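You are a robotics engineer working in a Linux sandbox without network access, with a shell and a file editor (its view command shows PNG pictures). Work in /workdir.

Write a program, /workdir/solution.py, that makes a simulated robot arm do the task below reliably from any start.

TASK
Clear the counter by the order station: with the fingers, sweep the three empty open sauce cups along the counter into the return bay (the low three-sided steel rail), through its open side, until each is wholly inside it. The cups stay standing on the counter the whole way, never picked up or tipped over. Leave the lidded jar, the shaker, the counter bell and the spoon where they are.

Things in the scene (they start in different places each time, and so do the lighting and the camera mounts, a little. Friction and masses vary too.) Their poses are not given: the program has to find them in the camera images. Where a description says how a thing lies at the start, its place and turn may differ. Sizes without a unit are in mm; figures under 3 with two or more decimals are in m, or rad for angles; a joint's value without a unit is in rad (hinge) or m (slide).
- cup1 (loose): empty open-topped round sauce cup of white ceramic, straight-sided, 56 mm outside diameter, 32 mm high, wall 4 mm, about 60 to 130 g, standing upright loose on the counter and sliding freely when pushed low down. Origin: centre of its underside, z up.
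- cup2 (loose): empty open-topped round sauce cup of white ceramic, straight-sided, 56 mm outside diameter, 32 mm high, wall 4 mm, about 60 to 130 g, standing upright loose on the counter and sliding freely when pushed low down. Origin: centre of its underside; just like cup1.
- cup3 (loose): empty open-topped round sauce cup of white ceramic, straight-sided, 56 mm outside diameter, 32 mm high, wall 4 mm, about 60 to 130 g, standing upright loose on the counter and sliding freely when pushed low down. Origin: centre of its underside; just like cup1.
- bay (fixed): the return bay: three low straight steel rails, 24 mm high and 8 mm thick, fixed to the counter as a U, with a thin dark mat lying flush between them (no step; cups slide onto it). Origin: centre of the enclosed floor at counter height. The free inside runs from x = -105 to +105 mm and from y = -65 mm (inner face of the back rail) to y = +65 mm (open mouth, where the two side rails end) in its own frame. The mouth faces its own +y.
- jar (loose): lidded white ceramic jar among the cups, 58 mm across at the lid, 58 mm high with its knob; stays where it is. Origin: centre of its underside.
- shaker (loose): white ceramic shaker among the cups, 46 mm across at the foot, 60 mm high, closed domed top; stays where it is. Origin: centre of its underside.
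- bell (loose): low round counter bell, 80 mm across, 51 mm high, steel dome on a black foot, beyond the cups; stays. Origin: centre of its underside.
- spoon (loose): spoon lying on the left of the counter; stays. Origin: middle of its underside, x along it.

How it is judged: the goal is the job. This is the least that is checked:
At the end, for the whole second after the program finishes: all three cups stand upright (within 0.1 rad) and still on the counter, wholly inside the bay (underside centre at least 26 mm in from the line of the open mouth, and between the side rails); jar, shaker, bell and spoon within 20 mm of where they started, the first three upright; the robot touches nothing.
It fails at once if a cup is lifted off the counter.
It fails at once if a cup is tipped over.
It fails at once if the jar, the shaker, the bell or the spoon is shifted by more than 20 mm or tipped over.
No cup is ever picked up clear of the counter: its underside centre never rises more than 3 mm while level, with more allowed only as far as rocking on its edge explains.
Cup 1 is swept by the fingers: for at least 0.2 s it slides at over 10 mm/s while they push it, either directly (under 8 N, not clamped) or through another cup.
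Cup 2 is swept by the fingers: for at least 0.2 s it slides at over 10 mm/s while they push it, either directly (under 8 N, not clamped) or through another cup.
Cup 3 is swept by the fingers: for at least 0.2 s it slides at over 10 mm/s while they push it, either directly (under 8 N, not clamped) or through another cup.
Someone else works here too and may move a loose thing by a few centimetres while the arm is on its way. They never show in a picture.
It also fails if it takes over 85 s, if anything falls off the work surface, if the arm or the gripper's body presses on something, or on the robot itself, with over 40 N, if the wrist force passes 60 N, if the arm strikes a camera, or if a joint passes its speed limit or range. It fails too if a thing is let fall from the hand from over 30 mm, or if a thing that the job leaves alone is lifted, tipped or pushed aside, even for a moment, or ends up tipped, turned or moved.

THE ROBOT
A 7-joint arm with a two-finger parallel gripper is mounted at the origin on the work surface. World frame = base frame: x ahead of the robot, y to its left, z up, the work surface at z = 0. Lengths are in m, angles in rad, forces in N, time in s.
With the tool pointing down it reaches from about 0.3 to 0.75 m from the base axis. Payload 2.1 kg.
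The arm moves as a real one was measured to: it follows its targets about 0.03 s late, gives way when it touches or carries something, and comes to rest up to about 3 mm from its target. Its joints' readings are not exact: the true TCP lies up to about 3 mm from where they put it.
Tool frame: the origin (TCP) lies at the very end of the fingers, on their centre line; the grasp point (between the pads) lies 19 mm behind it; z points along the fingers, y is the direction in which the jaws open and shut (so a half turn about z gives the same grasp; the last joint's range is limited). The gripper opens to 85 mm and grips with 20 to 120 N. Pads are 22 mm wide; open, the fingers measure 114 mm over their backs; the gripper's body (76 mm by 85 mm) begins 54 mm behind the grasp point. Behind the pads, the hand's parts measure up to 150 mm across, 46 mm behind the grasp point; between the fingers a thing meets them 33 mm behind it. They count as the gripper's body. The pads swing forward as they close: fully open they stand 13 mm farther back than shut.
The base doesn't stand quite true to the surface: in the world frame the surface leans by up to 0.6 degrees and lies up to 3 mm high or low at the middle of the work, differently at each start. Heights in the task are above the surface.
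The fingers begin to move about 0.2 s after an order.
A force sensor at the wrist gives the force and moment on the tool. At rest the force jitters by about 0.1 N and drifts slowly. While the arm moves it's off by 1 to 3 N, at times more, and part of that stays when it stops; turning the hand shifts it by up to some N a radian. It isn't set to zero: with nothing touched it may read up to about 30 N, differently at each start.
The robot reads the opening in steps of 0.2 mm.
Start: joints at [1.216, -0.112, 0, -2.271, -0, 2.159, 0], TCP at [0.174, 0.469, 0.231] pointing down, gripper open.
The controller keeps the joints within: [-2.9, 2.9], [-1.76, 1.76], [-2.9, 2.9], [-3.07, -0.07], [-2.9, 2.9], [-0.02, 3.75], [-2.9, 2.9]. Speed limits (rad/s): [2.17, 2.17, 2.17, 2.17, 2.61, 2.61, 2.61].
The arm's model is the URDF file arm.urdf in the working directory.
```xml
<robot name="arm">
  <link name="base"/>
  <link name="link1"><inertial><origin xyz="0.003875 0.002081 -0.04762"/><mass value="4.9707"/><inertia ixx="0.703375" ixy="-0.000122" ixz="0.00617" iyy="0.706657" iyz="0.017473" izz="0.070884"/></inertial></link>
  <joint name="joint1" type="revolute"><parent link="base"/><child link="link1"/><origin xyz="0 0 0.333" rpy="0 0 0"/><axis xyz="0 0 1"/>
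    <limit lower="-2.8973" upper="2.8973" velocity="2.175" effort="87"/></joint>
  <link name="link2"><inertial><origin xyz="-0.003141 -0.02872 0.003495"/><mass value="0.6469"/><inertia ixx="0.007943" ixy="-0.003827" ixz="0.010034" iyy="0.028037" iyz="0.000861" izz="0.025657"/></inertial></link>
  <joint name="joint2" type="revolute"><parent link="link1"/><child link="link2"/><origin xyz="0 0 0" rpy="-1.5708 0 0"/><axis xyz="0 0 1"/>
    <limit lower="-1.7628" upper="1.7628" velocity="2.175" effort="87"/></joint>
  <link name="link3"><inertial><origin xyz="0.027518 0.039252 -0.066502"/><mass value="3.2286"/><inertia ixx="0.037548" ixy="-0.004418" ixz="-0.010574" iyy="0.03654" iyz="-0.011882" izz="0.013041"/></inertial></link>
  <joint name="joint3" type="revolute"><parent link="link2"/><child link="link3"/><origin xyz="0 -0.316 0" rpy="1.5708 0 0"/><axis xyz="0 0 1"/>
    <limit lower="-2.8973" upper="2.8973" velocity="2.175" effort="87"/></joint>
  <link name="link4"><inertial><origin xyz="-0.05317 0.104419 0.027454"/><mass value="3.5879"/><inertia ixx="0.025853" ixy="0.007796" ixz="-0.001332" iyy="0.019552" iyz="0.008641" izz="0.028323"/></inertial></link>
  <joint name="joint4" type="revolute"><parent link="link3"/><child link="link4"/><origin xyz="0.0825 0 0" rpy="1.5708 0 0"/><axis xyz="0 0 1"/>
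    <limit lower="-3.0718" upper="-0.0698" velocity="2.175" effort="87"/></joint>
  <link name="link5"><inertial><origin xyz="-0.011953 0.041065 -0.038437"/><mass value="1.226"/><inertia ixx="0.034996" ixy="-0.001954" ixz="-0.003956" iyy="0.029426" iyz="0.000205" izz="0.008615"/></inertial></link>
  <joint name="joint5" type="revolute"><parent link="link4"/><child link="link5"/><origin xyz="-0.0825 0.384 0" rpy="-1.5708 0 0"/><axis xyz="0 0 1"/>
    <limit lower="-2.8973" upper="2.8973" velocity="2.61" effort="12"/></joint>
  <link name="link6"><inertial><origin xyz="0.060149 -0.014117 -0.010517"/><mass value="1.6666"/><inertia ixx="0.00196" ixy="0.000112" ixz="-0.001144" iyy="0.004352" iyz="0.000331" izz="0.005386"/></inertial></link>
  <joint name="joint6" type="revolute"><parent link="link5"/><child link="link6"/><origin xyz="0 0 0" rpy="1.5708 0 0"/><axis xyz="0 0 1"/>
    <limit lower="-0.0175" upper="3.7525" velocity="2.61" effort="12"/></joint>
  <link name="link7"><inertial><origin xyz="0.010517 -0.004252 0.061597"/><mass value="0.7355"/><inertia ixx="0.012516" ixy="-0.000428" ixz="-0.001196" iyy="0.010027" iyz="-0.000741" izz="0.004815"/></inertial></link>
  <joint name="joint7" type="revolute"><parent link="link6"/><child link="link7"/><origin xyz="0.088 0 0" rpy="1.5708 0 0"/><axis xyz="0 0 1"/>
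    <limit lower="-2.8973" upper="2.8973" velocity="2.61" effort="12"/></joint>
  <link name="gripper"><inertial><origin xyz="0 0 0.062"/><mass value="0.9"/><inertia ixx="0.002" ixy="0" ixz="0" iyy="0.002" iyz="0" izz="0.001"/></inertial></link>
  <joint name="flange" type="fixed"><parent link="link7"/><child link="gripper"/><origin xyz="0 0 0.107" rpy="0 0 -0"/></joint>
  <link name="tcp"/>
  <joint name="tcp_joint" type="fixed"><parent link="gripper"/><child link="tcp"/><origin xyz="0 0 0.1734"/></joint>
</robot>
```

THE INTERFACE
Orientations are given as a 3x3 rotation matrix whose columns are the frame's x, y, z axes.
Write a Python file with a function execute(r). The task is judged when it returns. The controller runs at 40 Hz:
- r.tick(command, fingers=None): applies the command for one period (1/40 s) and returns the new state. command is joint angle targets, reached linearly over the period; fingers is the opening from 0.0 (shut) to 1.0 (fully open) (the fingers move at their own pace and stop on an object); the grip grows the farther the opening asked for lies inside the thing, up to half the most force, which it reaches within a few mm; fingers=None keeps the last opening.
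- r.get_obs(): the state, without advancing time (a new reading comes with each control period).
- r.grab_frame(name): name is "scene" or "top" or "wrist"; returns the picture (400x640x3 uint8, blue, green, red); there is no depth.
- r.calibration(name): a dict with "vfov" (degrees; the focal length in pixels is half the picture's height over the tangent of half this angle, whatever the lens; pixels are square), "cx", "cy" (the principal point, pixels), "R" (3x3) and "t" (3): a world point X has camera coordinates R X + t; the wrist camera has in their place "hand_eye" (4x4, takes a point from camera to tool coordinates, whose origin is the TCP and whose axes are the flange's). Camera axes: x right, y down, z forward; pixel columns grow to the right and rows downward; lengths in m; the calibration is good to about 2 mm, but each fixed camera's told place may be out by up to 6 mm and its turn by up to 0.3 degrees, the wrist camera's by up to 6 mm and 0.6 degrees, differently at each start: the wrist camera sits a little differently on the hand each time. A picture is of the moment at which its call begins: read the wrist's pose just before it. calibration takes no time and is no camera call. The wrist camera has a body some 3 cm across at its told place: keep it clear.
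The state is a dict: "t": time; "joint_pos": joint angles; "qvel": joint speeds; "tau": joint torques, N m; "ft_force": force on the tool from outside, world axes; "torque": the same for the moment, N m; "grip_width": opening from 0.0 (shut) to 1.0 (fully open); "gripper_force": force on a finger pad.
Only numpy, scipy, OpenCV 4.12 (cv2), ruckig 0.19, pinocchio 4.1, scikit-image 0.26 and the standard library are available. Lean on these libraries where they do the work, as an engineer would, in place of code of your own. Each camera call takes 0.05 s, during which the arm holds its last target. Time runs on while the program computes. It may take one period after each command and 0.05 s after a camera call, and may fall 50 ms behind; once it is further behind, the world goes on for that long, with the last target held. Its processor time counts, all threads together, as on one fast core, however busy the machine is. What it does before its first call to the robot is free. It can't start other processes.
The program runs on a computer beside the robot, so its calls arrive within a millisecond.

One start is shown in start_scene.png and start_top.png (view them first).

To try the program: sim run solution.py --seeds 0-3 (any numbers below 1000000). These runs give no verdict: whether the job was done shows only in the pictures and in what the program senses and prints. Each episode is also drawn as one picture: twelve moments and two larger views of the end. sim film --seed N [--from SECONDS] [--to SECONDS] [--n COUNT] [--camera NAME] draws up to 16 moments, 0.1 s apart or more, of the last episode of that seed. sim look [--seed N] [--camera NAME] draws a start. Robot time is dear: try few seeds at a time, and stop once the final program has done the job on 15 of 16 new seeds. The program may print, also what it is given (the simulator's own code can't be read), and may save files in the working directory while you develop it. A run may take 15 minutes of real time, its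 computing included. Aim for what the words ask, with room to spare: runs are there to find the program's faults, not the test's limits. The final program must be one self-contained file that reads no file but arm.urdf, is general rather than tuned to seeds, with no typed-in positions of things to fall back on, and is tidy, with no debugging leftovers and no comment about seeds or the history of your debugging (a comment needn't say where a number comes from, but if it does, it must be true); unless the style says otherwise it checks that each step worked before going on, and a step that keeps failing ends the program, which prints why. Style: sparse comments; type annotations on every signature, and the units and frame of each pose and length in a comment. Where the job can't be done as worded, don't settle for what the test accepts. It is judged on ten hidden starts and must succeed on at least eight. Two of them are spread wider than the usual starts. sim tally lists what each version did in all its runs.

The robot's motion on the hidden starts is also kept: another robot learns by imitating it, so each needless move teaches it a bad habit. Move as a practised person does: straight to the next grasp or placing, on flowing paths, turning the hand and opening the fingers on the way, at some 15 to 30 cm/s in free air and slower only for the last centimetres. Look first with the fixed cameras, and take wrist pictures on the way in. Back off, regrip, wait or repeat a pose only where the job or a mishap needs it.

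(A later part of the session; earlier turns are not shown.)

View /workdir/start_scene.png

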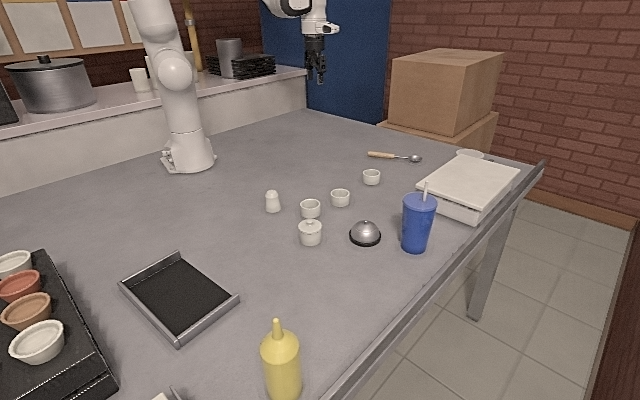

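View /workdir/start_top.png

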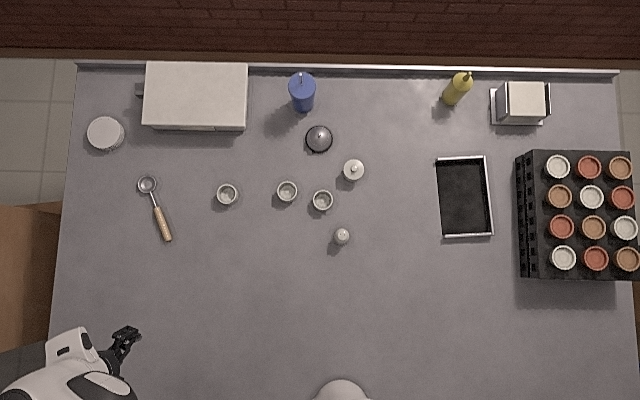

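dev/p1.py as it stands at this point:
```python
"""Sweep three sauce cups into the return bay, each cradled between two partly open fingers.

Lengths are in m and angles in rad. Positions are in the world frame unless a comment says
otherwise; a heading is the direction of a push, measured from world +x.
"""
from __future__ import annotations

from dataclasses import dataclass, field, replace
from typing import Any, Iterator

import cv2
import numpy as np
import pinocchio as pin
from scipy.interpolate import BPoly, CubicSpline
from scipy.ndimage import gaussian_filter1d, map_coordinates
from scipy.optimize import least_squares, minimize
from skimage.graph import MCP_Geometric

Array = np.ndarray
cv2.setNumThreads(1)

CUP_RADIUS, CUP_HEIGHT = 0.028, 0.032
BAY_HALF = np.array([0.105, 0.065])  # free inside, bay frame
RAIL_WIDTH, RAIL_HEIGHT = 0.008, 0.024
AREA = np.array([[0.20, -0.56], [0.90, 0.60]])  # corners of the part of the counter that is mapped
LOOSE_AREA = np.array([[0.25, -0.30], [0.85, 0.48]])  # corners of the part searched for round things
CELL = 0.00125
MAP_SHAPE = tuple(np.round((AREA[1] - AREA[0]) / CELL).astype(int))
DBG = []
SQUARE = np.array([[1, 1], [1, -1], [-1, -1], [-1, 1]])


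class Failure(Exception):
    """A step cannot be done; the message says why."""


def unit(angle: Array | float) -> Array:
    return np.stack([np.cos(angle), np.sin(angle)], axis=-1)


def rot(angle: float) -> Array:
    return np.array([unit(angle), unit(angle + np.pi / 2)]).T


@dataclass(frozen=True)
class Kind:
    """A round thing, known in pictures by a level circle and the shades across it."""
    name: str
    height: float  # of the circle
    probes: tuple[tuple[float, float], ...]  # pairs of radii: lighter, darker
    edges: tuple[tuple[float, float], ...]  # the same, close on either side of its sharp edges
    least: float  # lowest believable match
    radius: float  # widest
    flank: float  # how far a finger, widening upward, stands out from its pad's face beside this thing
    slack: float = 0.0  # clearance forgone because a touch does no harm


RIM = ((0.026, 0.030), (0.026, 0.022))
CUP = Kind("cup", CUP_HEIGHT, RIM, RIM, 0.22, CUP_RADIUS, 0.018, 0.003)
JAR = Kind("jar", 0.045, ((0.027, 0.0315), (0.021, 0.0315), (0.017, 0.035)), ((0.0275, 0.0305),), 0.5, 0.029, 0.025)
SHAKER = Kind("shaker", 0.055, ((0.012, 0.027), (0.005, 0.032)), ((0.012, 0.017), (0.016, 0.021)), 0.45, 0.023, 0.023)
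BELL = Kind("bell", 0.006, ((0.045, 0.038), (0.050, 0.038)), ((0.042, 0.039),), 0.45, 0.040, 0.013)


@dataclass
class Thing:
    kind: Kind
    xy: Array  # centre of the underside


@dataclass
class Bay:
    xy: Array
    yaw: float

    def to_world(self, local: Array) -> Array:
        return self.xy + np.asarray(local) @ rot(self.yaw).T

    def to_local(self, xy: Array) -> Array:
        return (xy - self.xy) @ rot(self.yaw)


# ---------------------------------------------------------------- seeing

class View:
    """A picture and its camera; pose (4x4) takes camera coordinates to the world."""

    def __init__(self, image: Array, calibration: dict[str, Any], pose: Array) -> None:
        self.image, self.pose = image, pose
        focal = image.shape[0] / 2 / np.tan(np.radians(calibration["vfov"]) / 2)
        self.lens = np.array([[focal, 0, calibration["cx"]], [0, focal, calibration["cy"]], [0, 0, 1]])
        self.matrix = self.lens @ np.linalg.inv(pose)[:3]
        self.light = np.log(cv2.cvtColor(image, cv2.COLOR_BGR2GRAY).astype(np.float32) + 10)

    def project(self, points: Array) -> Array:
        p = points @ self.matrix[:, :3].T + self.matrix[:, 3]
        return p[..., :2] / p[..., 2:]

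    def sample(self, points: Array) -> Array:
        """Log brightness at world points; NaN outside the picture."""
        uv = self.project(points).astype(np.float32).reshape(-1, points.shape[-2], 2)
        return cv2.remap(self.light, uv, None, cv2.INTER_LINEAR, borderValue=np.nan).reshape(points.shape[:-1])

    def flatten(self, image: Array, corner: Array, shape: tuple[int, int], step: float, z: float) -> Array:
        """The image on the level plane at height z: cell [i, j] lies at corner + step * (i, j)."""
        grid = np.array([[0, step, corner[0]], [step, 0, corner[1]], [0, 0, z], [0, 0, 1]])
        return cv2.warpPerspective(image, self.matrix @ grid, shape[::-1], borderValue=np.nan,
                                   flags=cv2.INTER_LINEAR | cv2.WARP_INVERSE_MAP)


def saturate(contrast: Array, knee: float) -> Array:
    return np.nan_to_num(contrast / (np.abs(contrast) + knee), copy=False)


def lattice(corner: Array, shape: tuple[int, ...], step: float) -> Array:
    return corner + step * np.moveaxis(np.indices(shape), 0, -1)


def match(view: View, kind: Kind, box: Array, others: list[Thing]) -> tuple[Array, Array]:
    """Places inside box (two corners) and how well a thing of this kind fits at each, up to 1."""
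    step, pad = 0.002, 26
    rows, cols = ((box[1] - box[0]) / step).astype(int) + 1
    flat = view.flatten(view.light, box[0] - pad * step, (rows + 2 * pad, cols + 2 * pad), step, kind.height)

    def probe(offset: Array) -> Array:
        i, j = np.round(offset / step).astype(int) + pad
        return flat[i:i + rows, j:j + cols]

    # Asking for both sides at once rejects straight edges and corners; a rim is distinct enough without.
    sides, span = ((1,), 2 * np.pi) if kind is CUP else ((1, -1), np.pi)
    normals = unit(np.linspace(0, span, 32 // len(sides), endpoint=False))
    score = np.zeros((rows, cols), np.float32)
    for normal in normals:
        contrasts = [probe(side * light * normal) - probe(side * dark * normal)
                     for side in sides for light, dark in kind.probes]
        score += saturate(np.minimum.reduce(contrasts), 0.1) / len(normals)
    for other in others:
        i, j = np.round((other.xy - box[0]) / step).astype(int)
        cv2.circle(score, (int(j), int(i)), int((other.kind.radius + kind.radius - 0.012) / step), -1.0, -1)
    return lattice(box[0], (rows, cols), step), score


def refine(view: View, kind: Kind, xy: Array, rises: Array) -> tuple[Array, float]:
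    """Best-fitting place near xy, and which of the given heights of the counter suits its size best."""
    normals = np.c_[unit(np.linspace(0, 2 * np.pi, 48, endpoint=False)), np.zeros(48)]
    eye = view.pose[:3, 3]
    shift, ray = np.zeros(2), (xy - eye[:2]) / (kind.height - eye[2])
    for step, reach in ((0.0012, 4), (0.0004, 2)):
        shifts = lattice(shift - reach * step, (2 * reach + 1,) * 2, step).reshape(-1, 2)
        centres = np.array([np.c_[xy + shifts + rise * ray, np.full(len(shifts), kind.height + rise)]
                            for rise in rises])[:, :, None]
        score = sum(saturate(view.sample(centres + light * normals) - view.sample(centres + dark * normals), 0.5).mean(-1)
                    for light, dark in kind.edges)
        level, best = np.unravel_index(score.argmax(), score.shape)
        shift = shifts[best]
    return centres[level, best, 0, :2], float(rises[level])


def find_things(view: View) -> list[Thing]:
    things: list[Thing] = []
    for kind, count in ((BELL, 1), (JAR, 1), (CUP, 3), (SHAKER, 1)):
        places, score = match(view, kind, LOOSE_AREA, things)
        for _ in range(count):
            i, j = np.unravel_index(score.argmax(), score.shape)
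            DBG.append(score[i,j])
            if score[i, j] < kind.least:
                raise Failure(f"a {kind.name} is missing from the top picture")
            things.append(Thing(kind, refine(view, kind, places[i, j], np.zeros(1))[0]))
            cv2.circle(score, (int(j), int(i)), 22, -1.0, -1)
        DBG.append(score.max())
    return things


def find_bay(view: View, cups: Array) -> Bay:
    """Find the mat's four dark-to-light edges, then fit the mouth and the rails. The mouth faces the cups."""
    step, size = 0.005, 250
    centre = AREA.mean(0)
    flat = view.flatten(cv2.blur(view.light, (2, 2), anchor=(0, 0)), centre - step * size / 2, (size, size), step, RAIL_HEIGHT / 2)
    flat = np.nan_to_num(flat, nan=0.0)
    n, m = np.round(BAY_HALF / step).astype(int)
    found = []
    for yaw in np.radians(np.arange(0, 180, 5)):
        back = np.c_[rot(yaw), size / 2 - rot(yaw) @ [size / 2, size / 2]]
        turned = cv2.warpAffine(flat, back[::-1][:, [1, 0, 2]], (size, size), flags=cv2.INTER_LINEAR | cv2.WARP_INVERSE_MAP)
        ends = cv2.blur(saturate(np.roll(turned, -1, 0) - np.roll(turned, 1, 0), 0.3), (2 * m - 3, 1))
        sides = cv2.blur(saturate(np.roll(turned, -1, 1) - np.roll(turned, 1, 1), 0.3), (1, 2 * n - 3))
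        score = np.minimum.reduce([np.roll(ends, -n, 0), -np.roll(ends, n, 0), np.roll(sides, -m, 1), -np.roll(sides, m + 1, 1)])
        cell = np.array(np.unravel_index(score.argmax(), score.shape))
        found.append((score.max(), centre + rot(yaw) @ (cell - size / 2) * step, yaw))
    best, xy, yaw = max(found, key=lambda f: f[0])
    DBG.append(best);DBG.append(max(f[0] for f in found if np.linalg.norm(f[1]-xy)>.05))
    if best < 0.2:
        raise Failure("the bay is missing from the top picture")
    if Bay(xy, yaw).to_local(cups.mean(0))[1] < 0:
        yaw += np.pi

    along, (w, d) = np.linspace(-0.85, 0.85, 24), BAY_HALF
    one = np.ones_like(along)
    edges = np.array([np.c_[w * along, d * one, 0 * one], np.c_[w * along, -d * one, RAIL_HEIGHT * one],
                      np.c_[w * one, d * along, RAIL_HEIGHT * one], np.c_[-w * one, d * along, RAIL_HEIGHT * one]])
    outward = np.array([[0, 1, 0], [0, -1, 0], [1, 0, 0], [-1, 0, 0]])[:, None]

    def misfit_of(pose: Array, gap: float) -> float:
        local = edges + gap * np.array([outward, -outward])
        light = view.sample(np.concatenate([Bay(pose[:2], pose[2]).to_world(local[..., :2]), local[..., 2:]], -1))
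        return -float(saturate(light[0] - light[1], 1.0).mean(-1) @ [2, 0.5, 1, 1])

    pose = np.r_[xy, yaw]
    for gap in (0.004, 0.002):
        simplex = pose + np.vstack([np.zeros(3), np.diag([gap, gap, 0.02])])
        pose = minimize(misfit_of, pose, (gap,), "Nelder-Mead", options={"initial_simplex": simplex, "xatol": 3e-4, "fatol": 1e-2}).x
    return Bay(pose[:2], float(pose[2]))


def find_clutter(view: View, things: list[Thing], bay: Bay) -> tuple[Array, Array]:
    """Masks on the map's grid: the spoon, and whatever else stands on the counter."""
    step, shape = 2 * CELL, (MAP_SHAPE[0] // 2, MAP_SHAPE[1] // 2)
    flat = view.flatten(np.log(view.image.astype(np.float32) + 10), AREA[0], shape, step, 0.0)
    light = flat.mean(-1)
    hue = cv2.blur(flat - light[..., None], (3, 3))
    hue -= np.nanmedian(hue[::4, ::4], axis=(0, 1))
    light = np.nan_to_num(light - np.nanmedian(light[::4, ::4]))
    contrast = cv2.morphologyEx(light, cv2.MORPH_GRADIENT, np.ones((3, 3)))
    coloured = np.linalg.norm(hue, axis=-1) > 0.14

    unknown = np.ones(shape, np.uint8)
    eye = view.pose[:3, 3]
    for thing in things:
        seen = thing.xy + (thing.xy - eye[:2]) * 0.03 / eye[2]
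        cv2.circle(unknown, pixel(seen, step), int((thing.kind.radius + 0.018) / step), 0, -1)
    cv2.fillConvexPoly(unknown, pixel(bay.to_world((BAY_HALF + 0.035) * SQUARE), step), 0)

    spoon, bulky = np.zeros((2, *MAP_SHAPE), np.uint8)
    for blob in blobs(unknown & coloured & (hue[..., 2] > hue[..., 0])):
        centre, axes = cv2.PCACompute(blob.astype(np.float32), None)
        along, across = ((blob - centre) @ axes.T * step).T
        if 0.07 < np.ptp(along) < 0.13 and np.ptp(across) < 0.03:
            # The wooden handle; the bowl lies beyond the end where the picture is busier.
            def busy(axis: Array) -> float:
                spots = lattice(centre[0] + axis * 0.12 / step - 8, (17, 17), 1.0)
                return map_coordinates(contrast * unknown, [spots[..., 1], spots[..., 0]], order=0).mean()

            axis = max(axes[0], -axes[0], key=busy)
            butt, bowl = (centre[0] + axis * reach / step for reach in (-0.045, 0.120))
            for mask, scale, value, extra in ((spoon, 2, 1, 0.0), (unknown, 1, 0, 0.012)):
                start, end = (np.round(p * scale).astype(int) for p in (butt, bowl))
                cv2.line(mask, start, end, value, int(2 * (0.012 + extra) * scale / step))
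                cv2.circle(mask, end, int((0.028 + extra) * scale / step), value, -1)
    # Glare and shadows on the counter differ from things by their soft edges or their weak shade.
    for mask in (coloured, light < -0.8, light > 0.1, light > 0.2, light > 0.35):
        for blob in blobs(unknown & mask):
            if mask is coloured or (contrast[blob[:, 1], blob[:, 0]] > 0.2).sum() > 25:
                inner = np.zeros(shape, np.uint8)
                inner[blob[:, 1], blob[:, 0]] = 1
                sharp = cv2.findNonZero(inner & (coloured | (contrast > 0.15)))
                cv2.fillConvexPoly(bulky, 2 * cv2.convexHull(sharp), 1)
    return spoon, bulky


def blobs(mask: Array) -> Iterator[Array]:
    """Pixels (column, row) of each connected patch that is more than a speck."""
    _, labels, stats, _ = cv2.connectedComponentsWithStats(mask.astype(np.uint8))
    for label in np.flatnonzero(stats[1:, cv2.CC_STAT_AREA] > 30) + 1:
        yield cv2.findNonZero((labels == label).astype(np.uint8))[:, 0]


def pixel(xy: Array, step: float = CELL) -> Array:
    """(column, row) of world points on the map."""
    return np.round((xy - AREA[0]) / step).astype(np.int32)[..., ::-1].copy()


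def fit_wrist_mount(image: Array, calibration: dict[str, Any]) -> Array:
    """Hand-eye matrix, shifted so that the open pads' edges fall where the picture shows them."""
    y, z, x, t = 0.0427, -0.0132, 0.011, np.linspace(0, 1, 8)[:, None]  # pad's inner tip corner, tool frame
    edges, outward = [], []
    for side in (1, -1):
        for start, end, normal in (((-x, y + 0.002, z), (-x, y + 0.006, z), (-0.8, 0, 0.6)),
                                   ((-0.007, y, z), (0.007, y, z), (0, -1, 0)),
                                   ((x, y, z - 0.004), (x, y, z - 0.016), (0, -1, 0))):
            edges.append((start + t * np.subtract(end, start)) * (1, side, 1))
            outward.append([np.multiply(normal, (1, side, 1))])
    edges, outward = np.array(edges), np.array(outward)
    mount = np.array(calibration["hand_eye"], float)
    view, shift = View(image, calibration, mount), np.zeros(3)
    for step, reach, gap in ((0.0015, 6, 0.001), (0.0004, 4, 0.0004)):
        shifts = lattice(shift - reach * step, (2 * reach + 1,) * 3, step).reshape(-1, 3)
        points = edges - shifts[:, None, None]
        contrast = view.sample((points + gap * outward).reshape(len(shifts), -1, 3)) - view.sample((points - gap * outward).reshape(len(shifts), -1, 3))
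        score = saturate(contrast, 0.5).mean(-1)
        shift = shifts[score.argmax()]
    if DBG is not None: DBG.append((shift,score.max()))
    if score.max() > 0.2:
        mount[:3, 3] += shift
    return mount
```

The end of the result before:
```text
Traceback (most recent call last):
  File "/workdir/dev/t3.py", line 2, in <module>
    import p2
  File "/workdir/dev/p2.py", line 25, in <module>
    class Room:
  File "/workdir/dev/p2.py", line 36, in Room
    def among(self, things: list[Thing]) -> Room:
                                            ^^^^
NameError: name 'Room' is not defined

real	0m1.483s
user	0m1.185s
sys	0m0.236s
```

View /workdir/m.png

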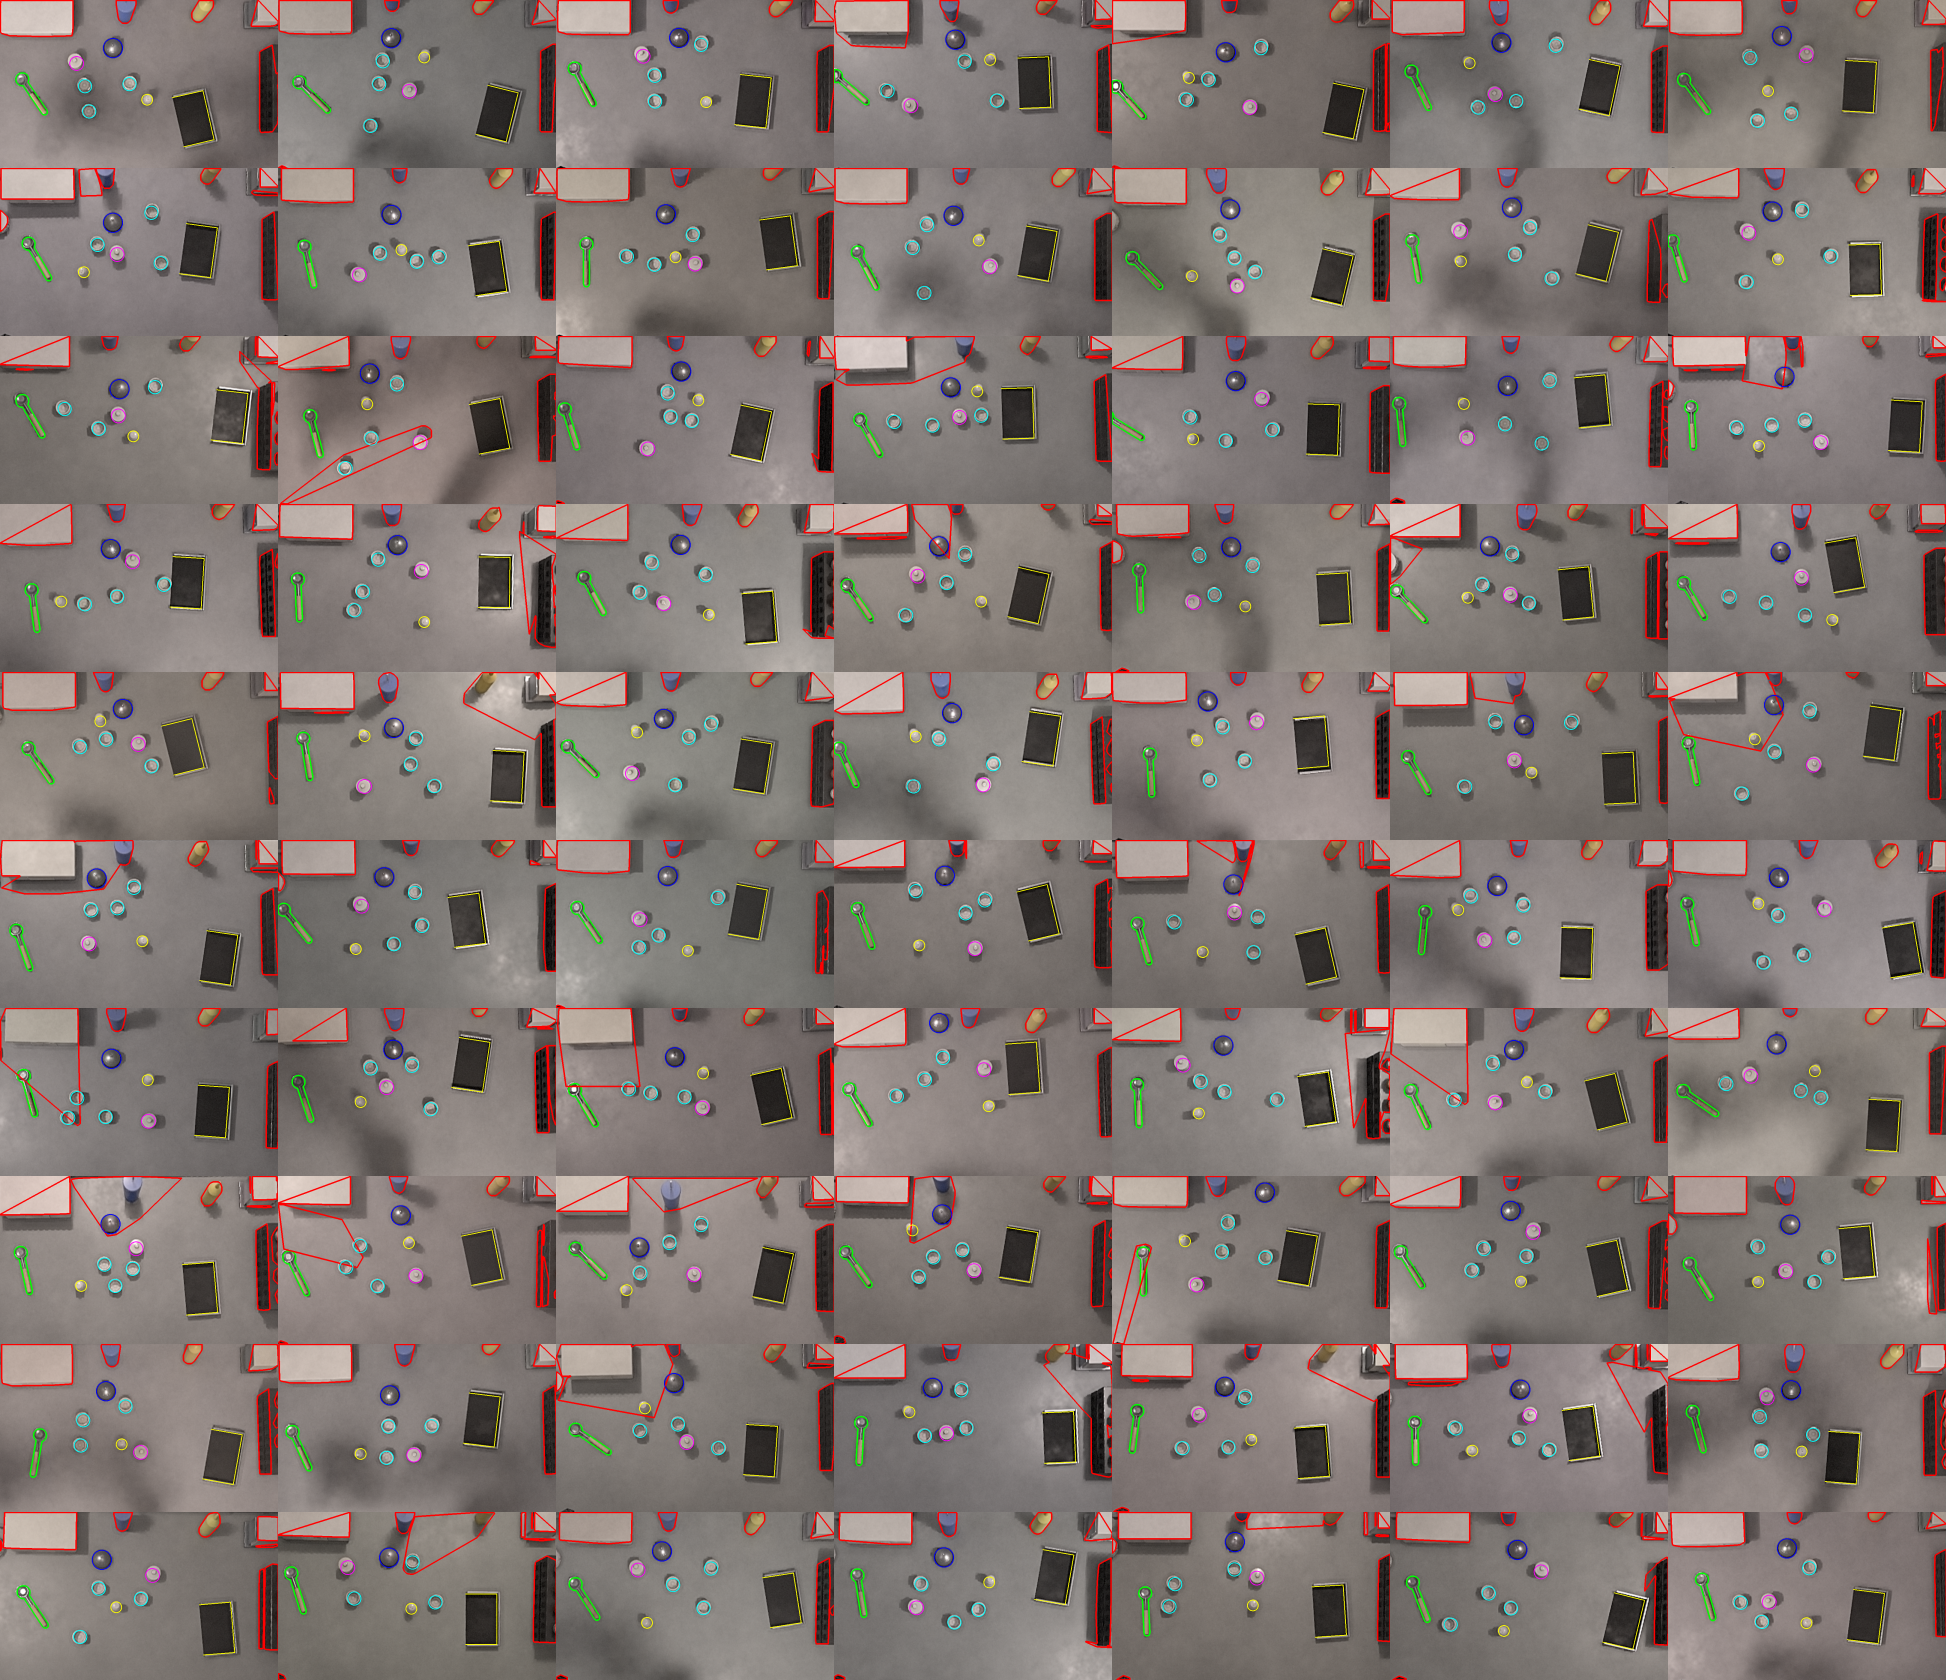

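```bash
cd /workdir; python3 - <<'E'
s=open('/workdir/dev/p1.py').read()
a=s.index("    # Glare and shadows");b=s.index("    return spoon, bulky")
s=s[:a]+'''    # Glare on the counter differs from a light thing by its soft outline.
    for mask, sharpness in ((coloured, 0.0), (light < -0.8, 0.0), *((light > level, 0.6) for level in (0.05, 0.12, 0.2, 0.3, 0.45))):
        solid = cv2.morphologyEx(unknown & mask, cv2.MORPH_OPEN, np.ones((7, 7)))
        for contour in cv2.findContours(solid, cv2.RETR_EXTERNAL, cv2.CHAIN_APPROX_NONE)[0]:
            rim = contour[((contour[:, 0] > 0) & (contour[:, 0] < np.array(shape[::-1]) - 1)).all(1), 0]
            if (contrast[rim[:, 1], rim[:, 0]] > 0.12).mean() > sharpness:
                cv2.fillPoly(bulky, [2 * contour], 1)
'''+s[b:]
open('/workdir/dev/p1.py','w').write(s)
E
sed -i '1i from __future__ import annotations' dev/p2.py
export OMP_NUM_THREADS=1 OPENBLAS_NUM_THREADS=1; python3 dev/t2.py | head -1; cp m.png c1.png; cp m2.png c2.png;  time python3 dev/t3.py
```

View /workdir/c1.png

View /workdir/m.png

```text
[0.2  0.19 0.05]
fail []
strokes [  0   0   0 131   1]
time [ 0.8   1.13  1.39  2.09  5.36 13.21] searches [3. 3. 3. 3. 5.] cost 1.5262771919491889

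real	0m54.556s
user	3m23.924s
sys	0m1.130s
```

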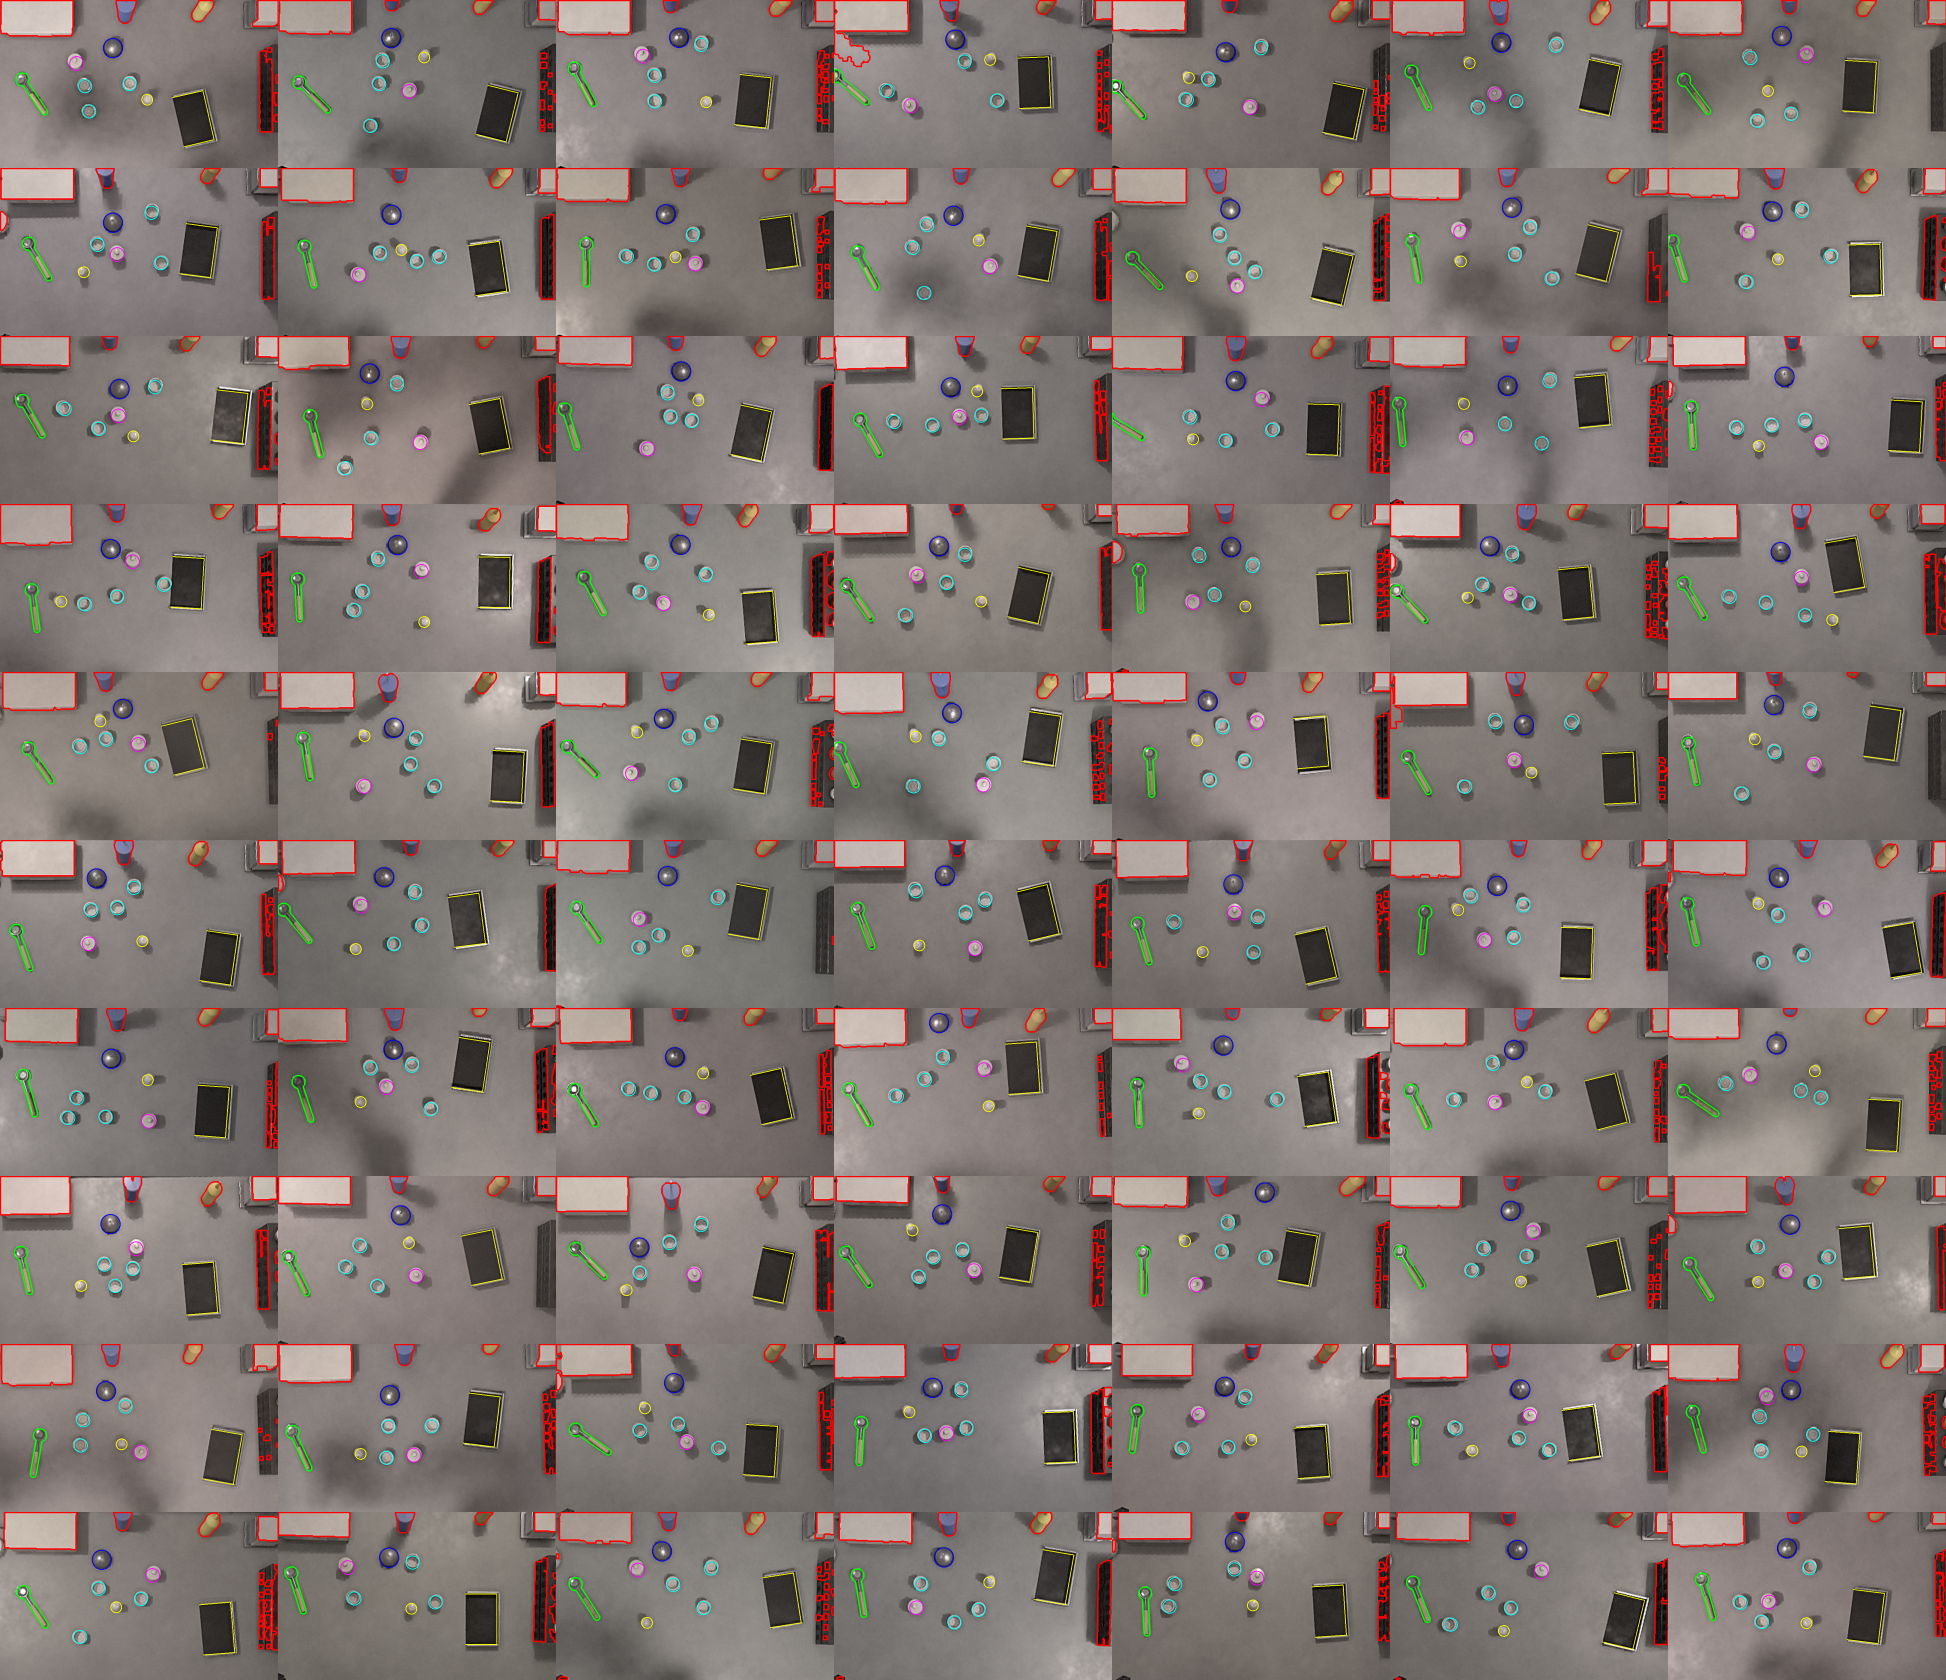

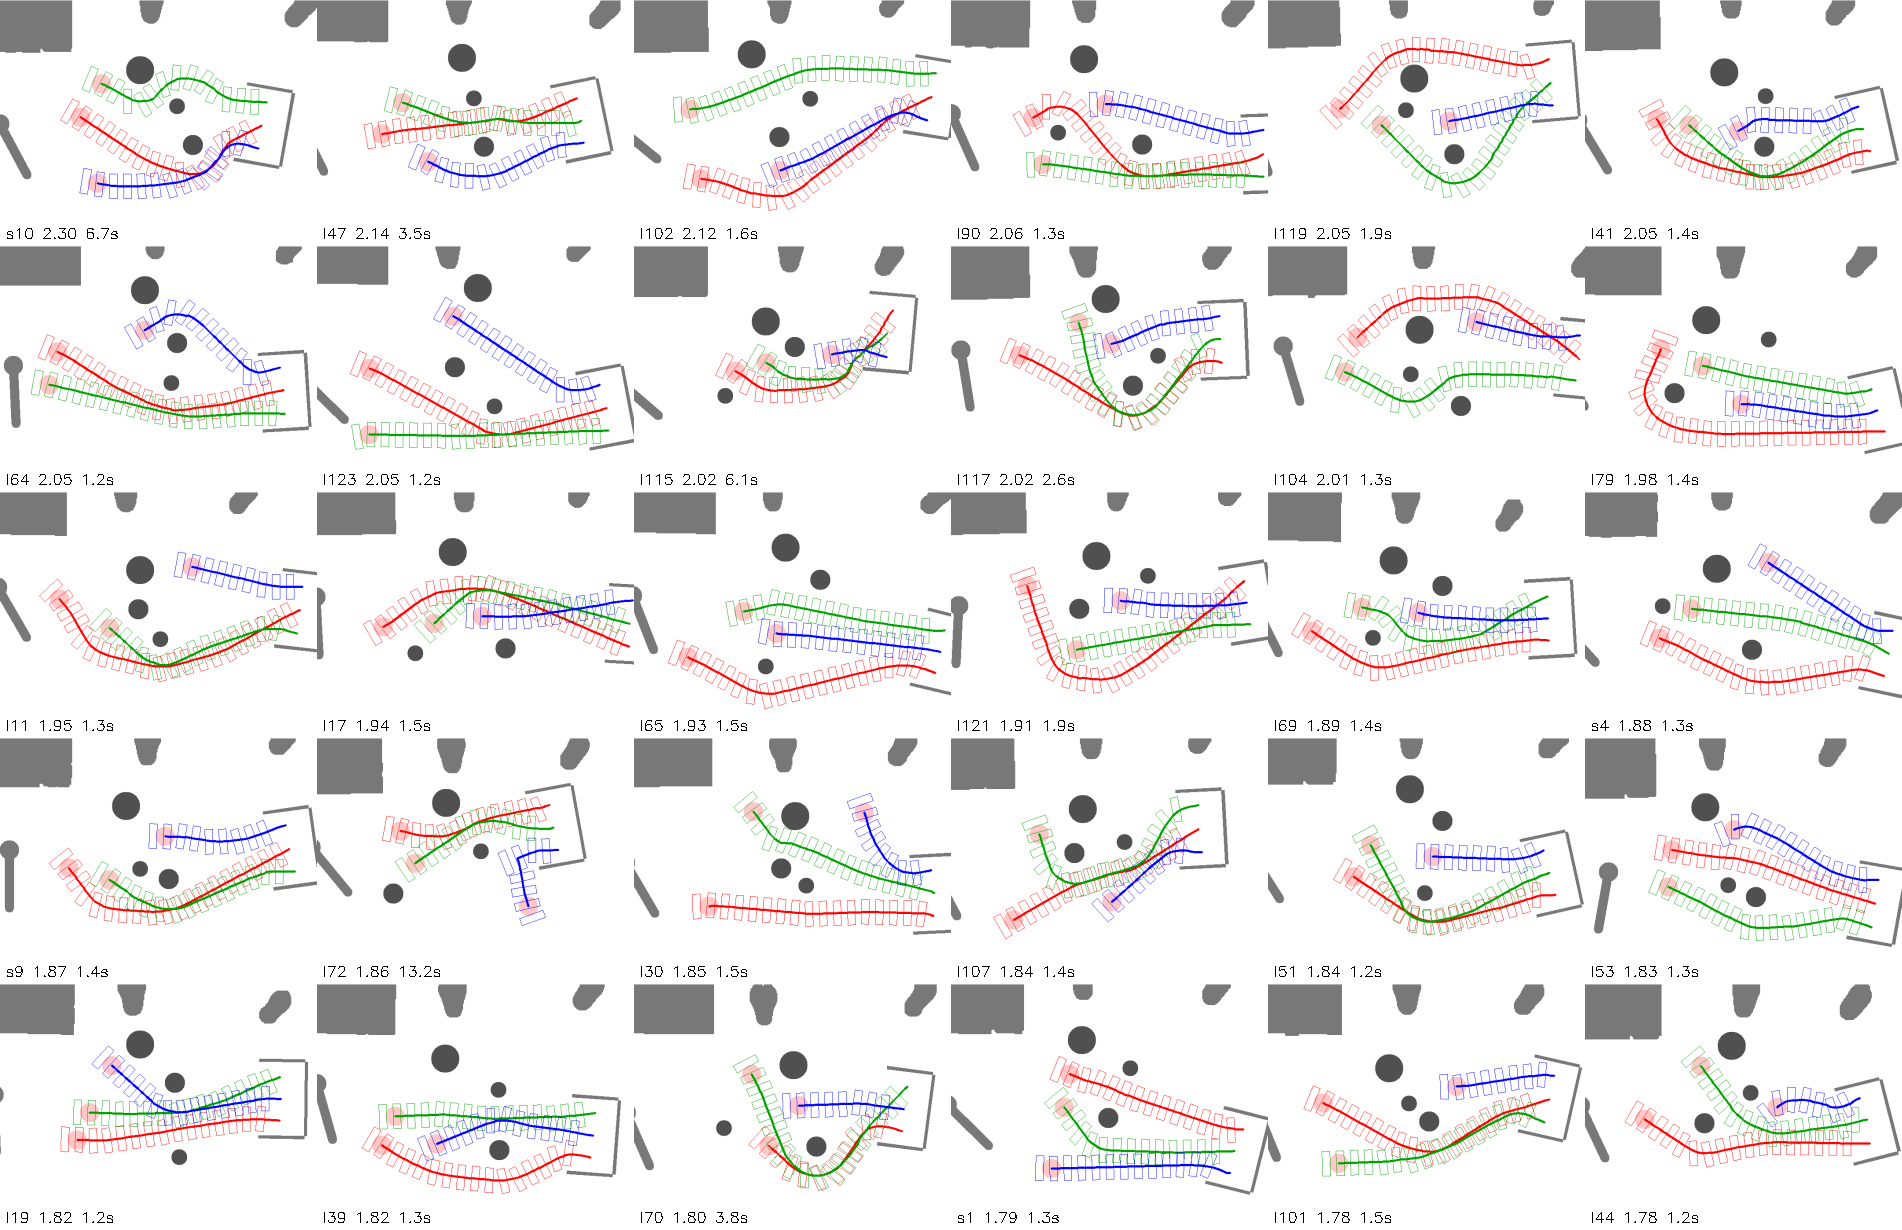

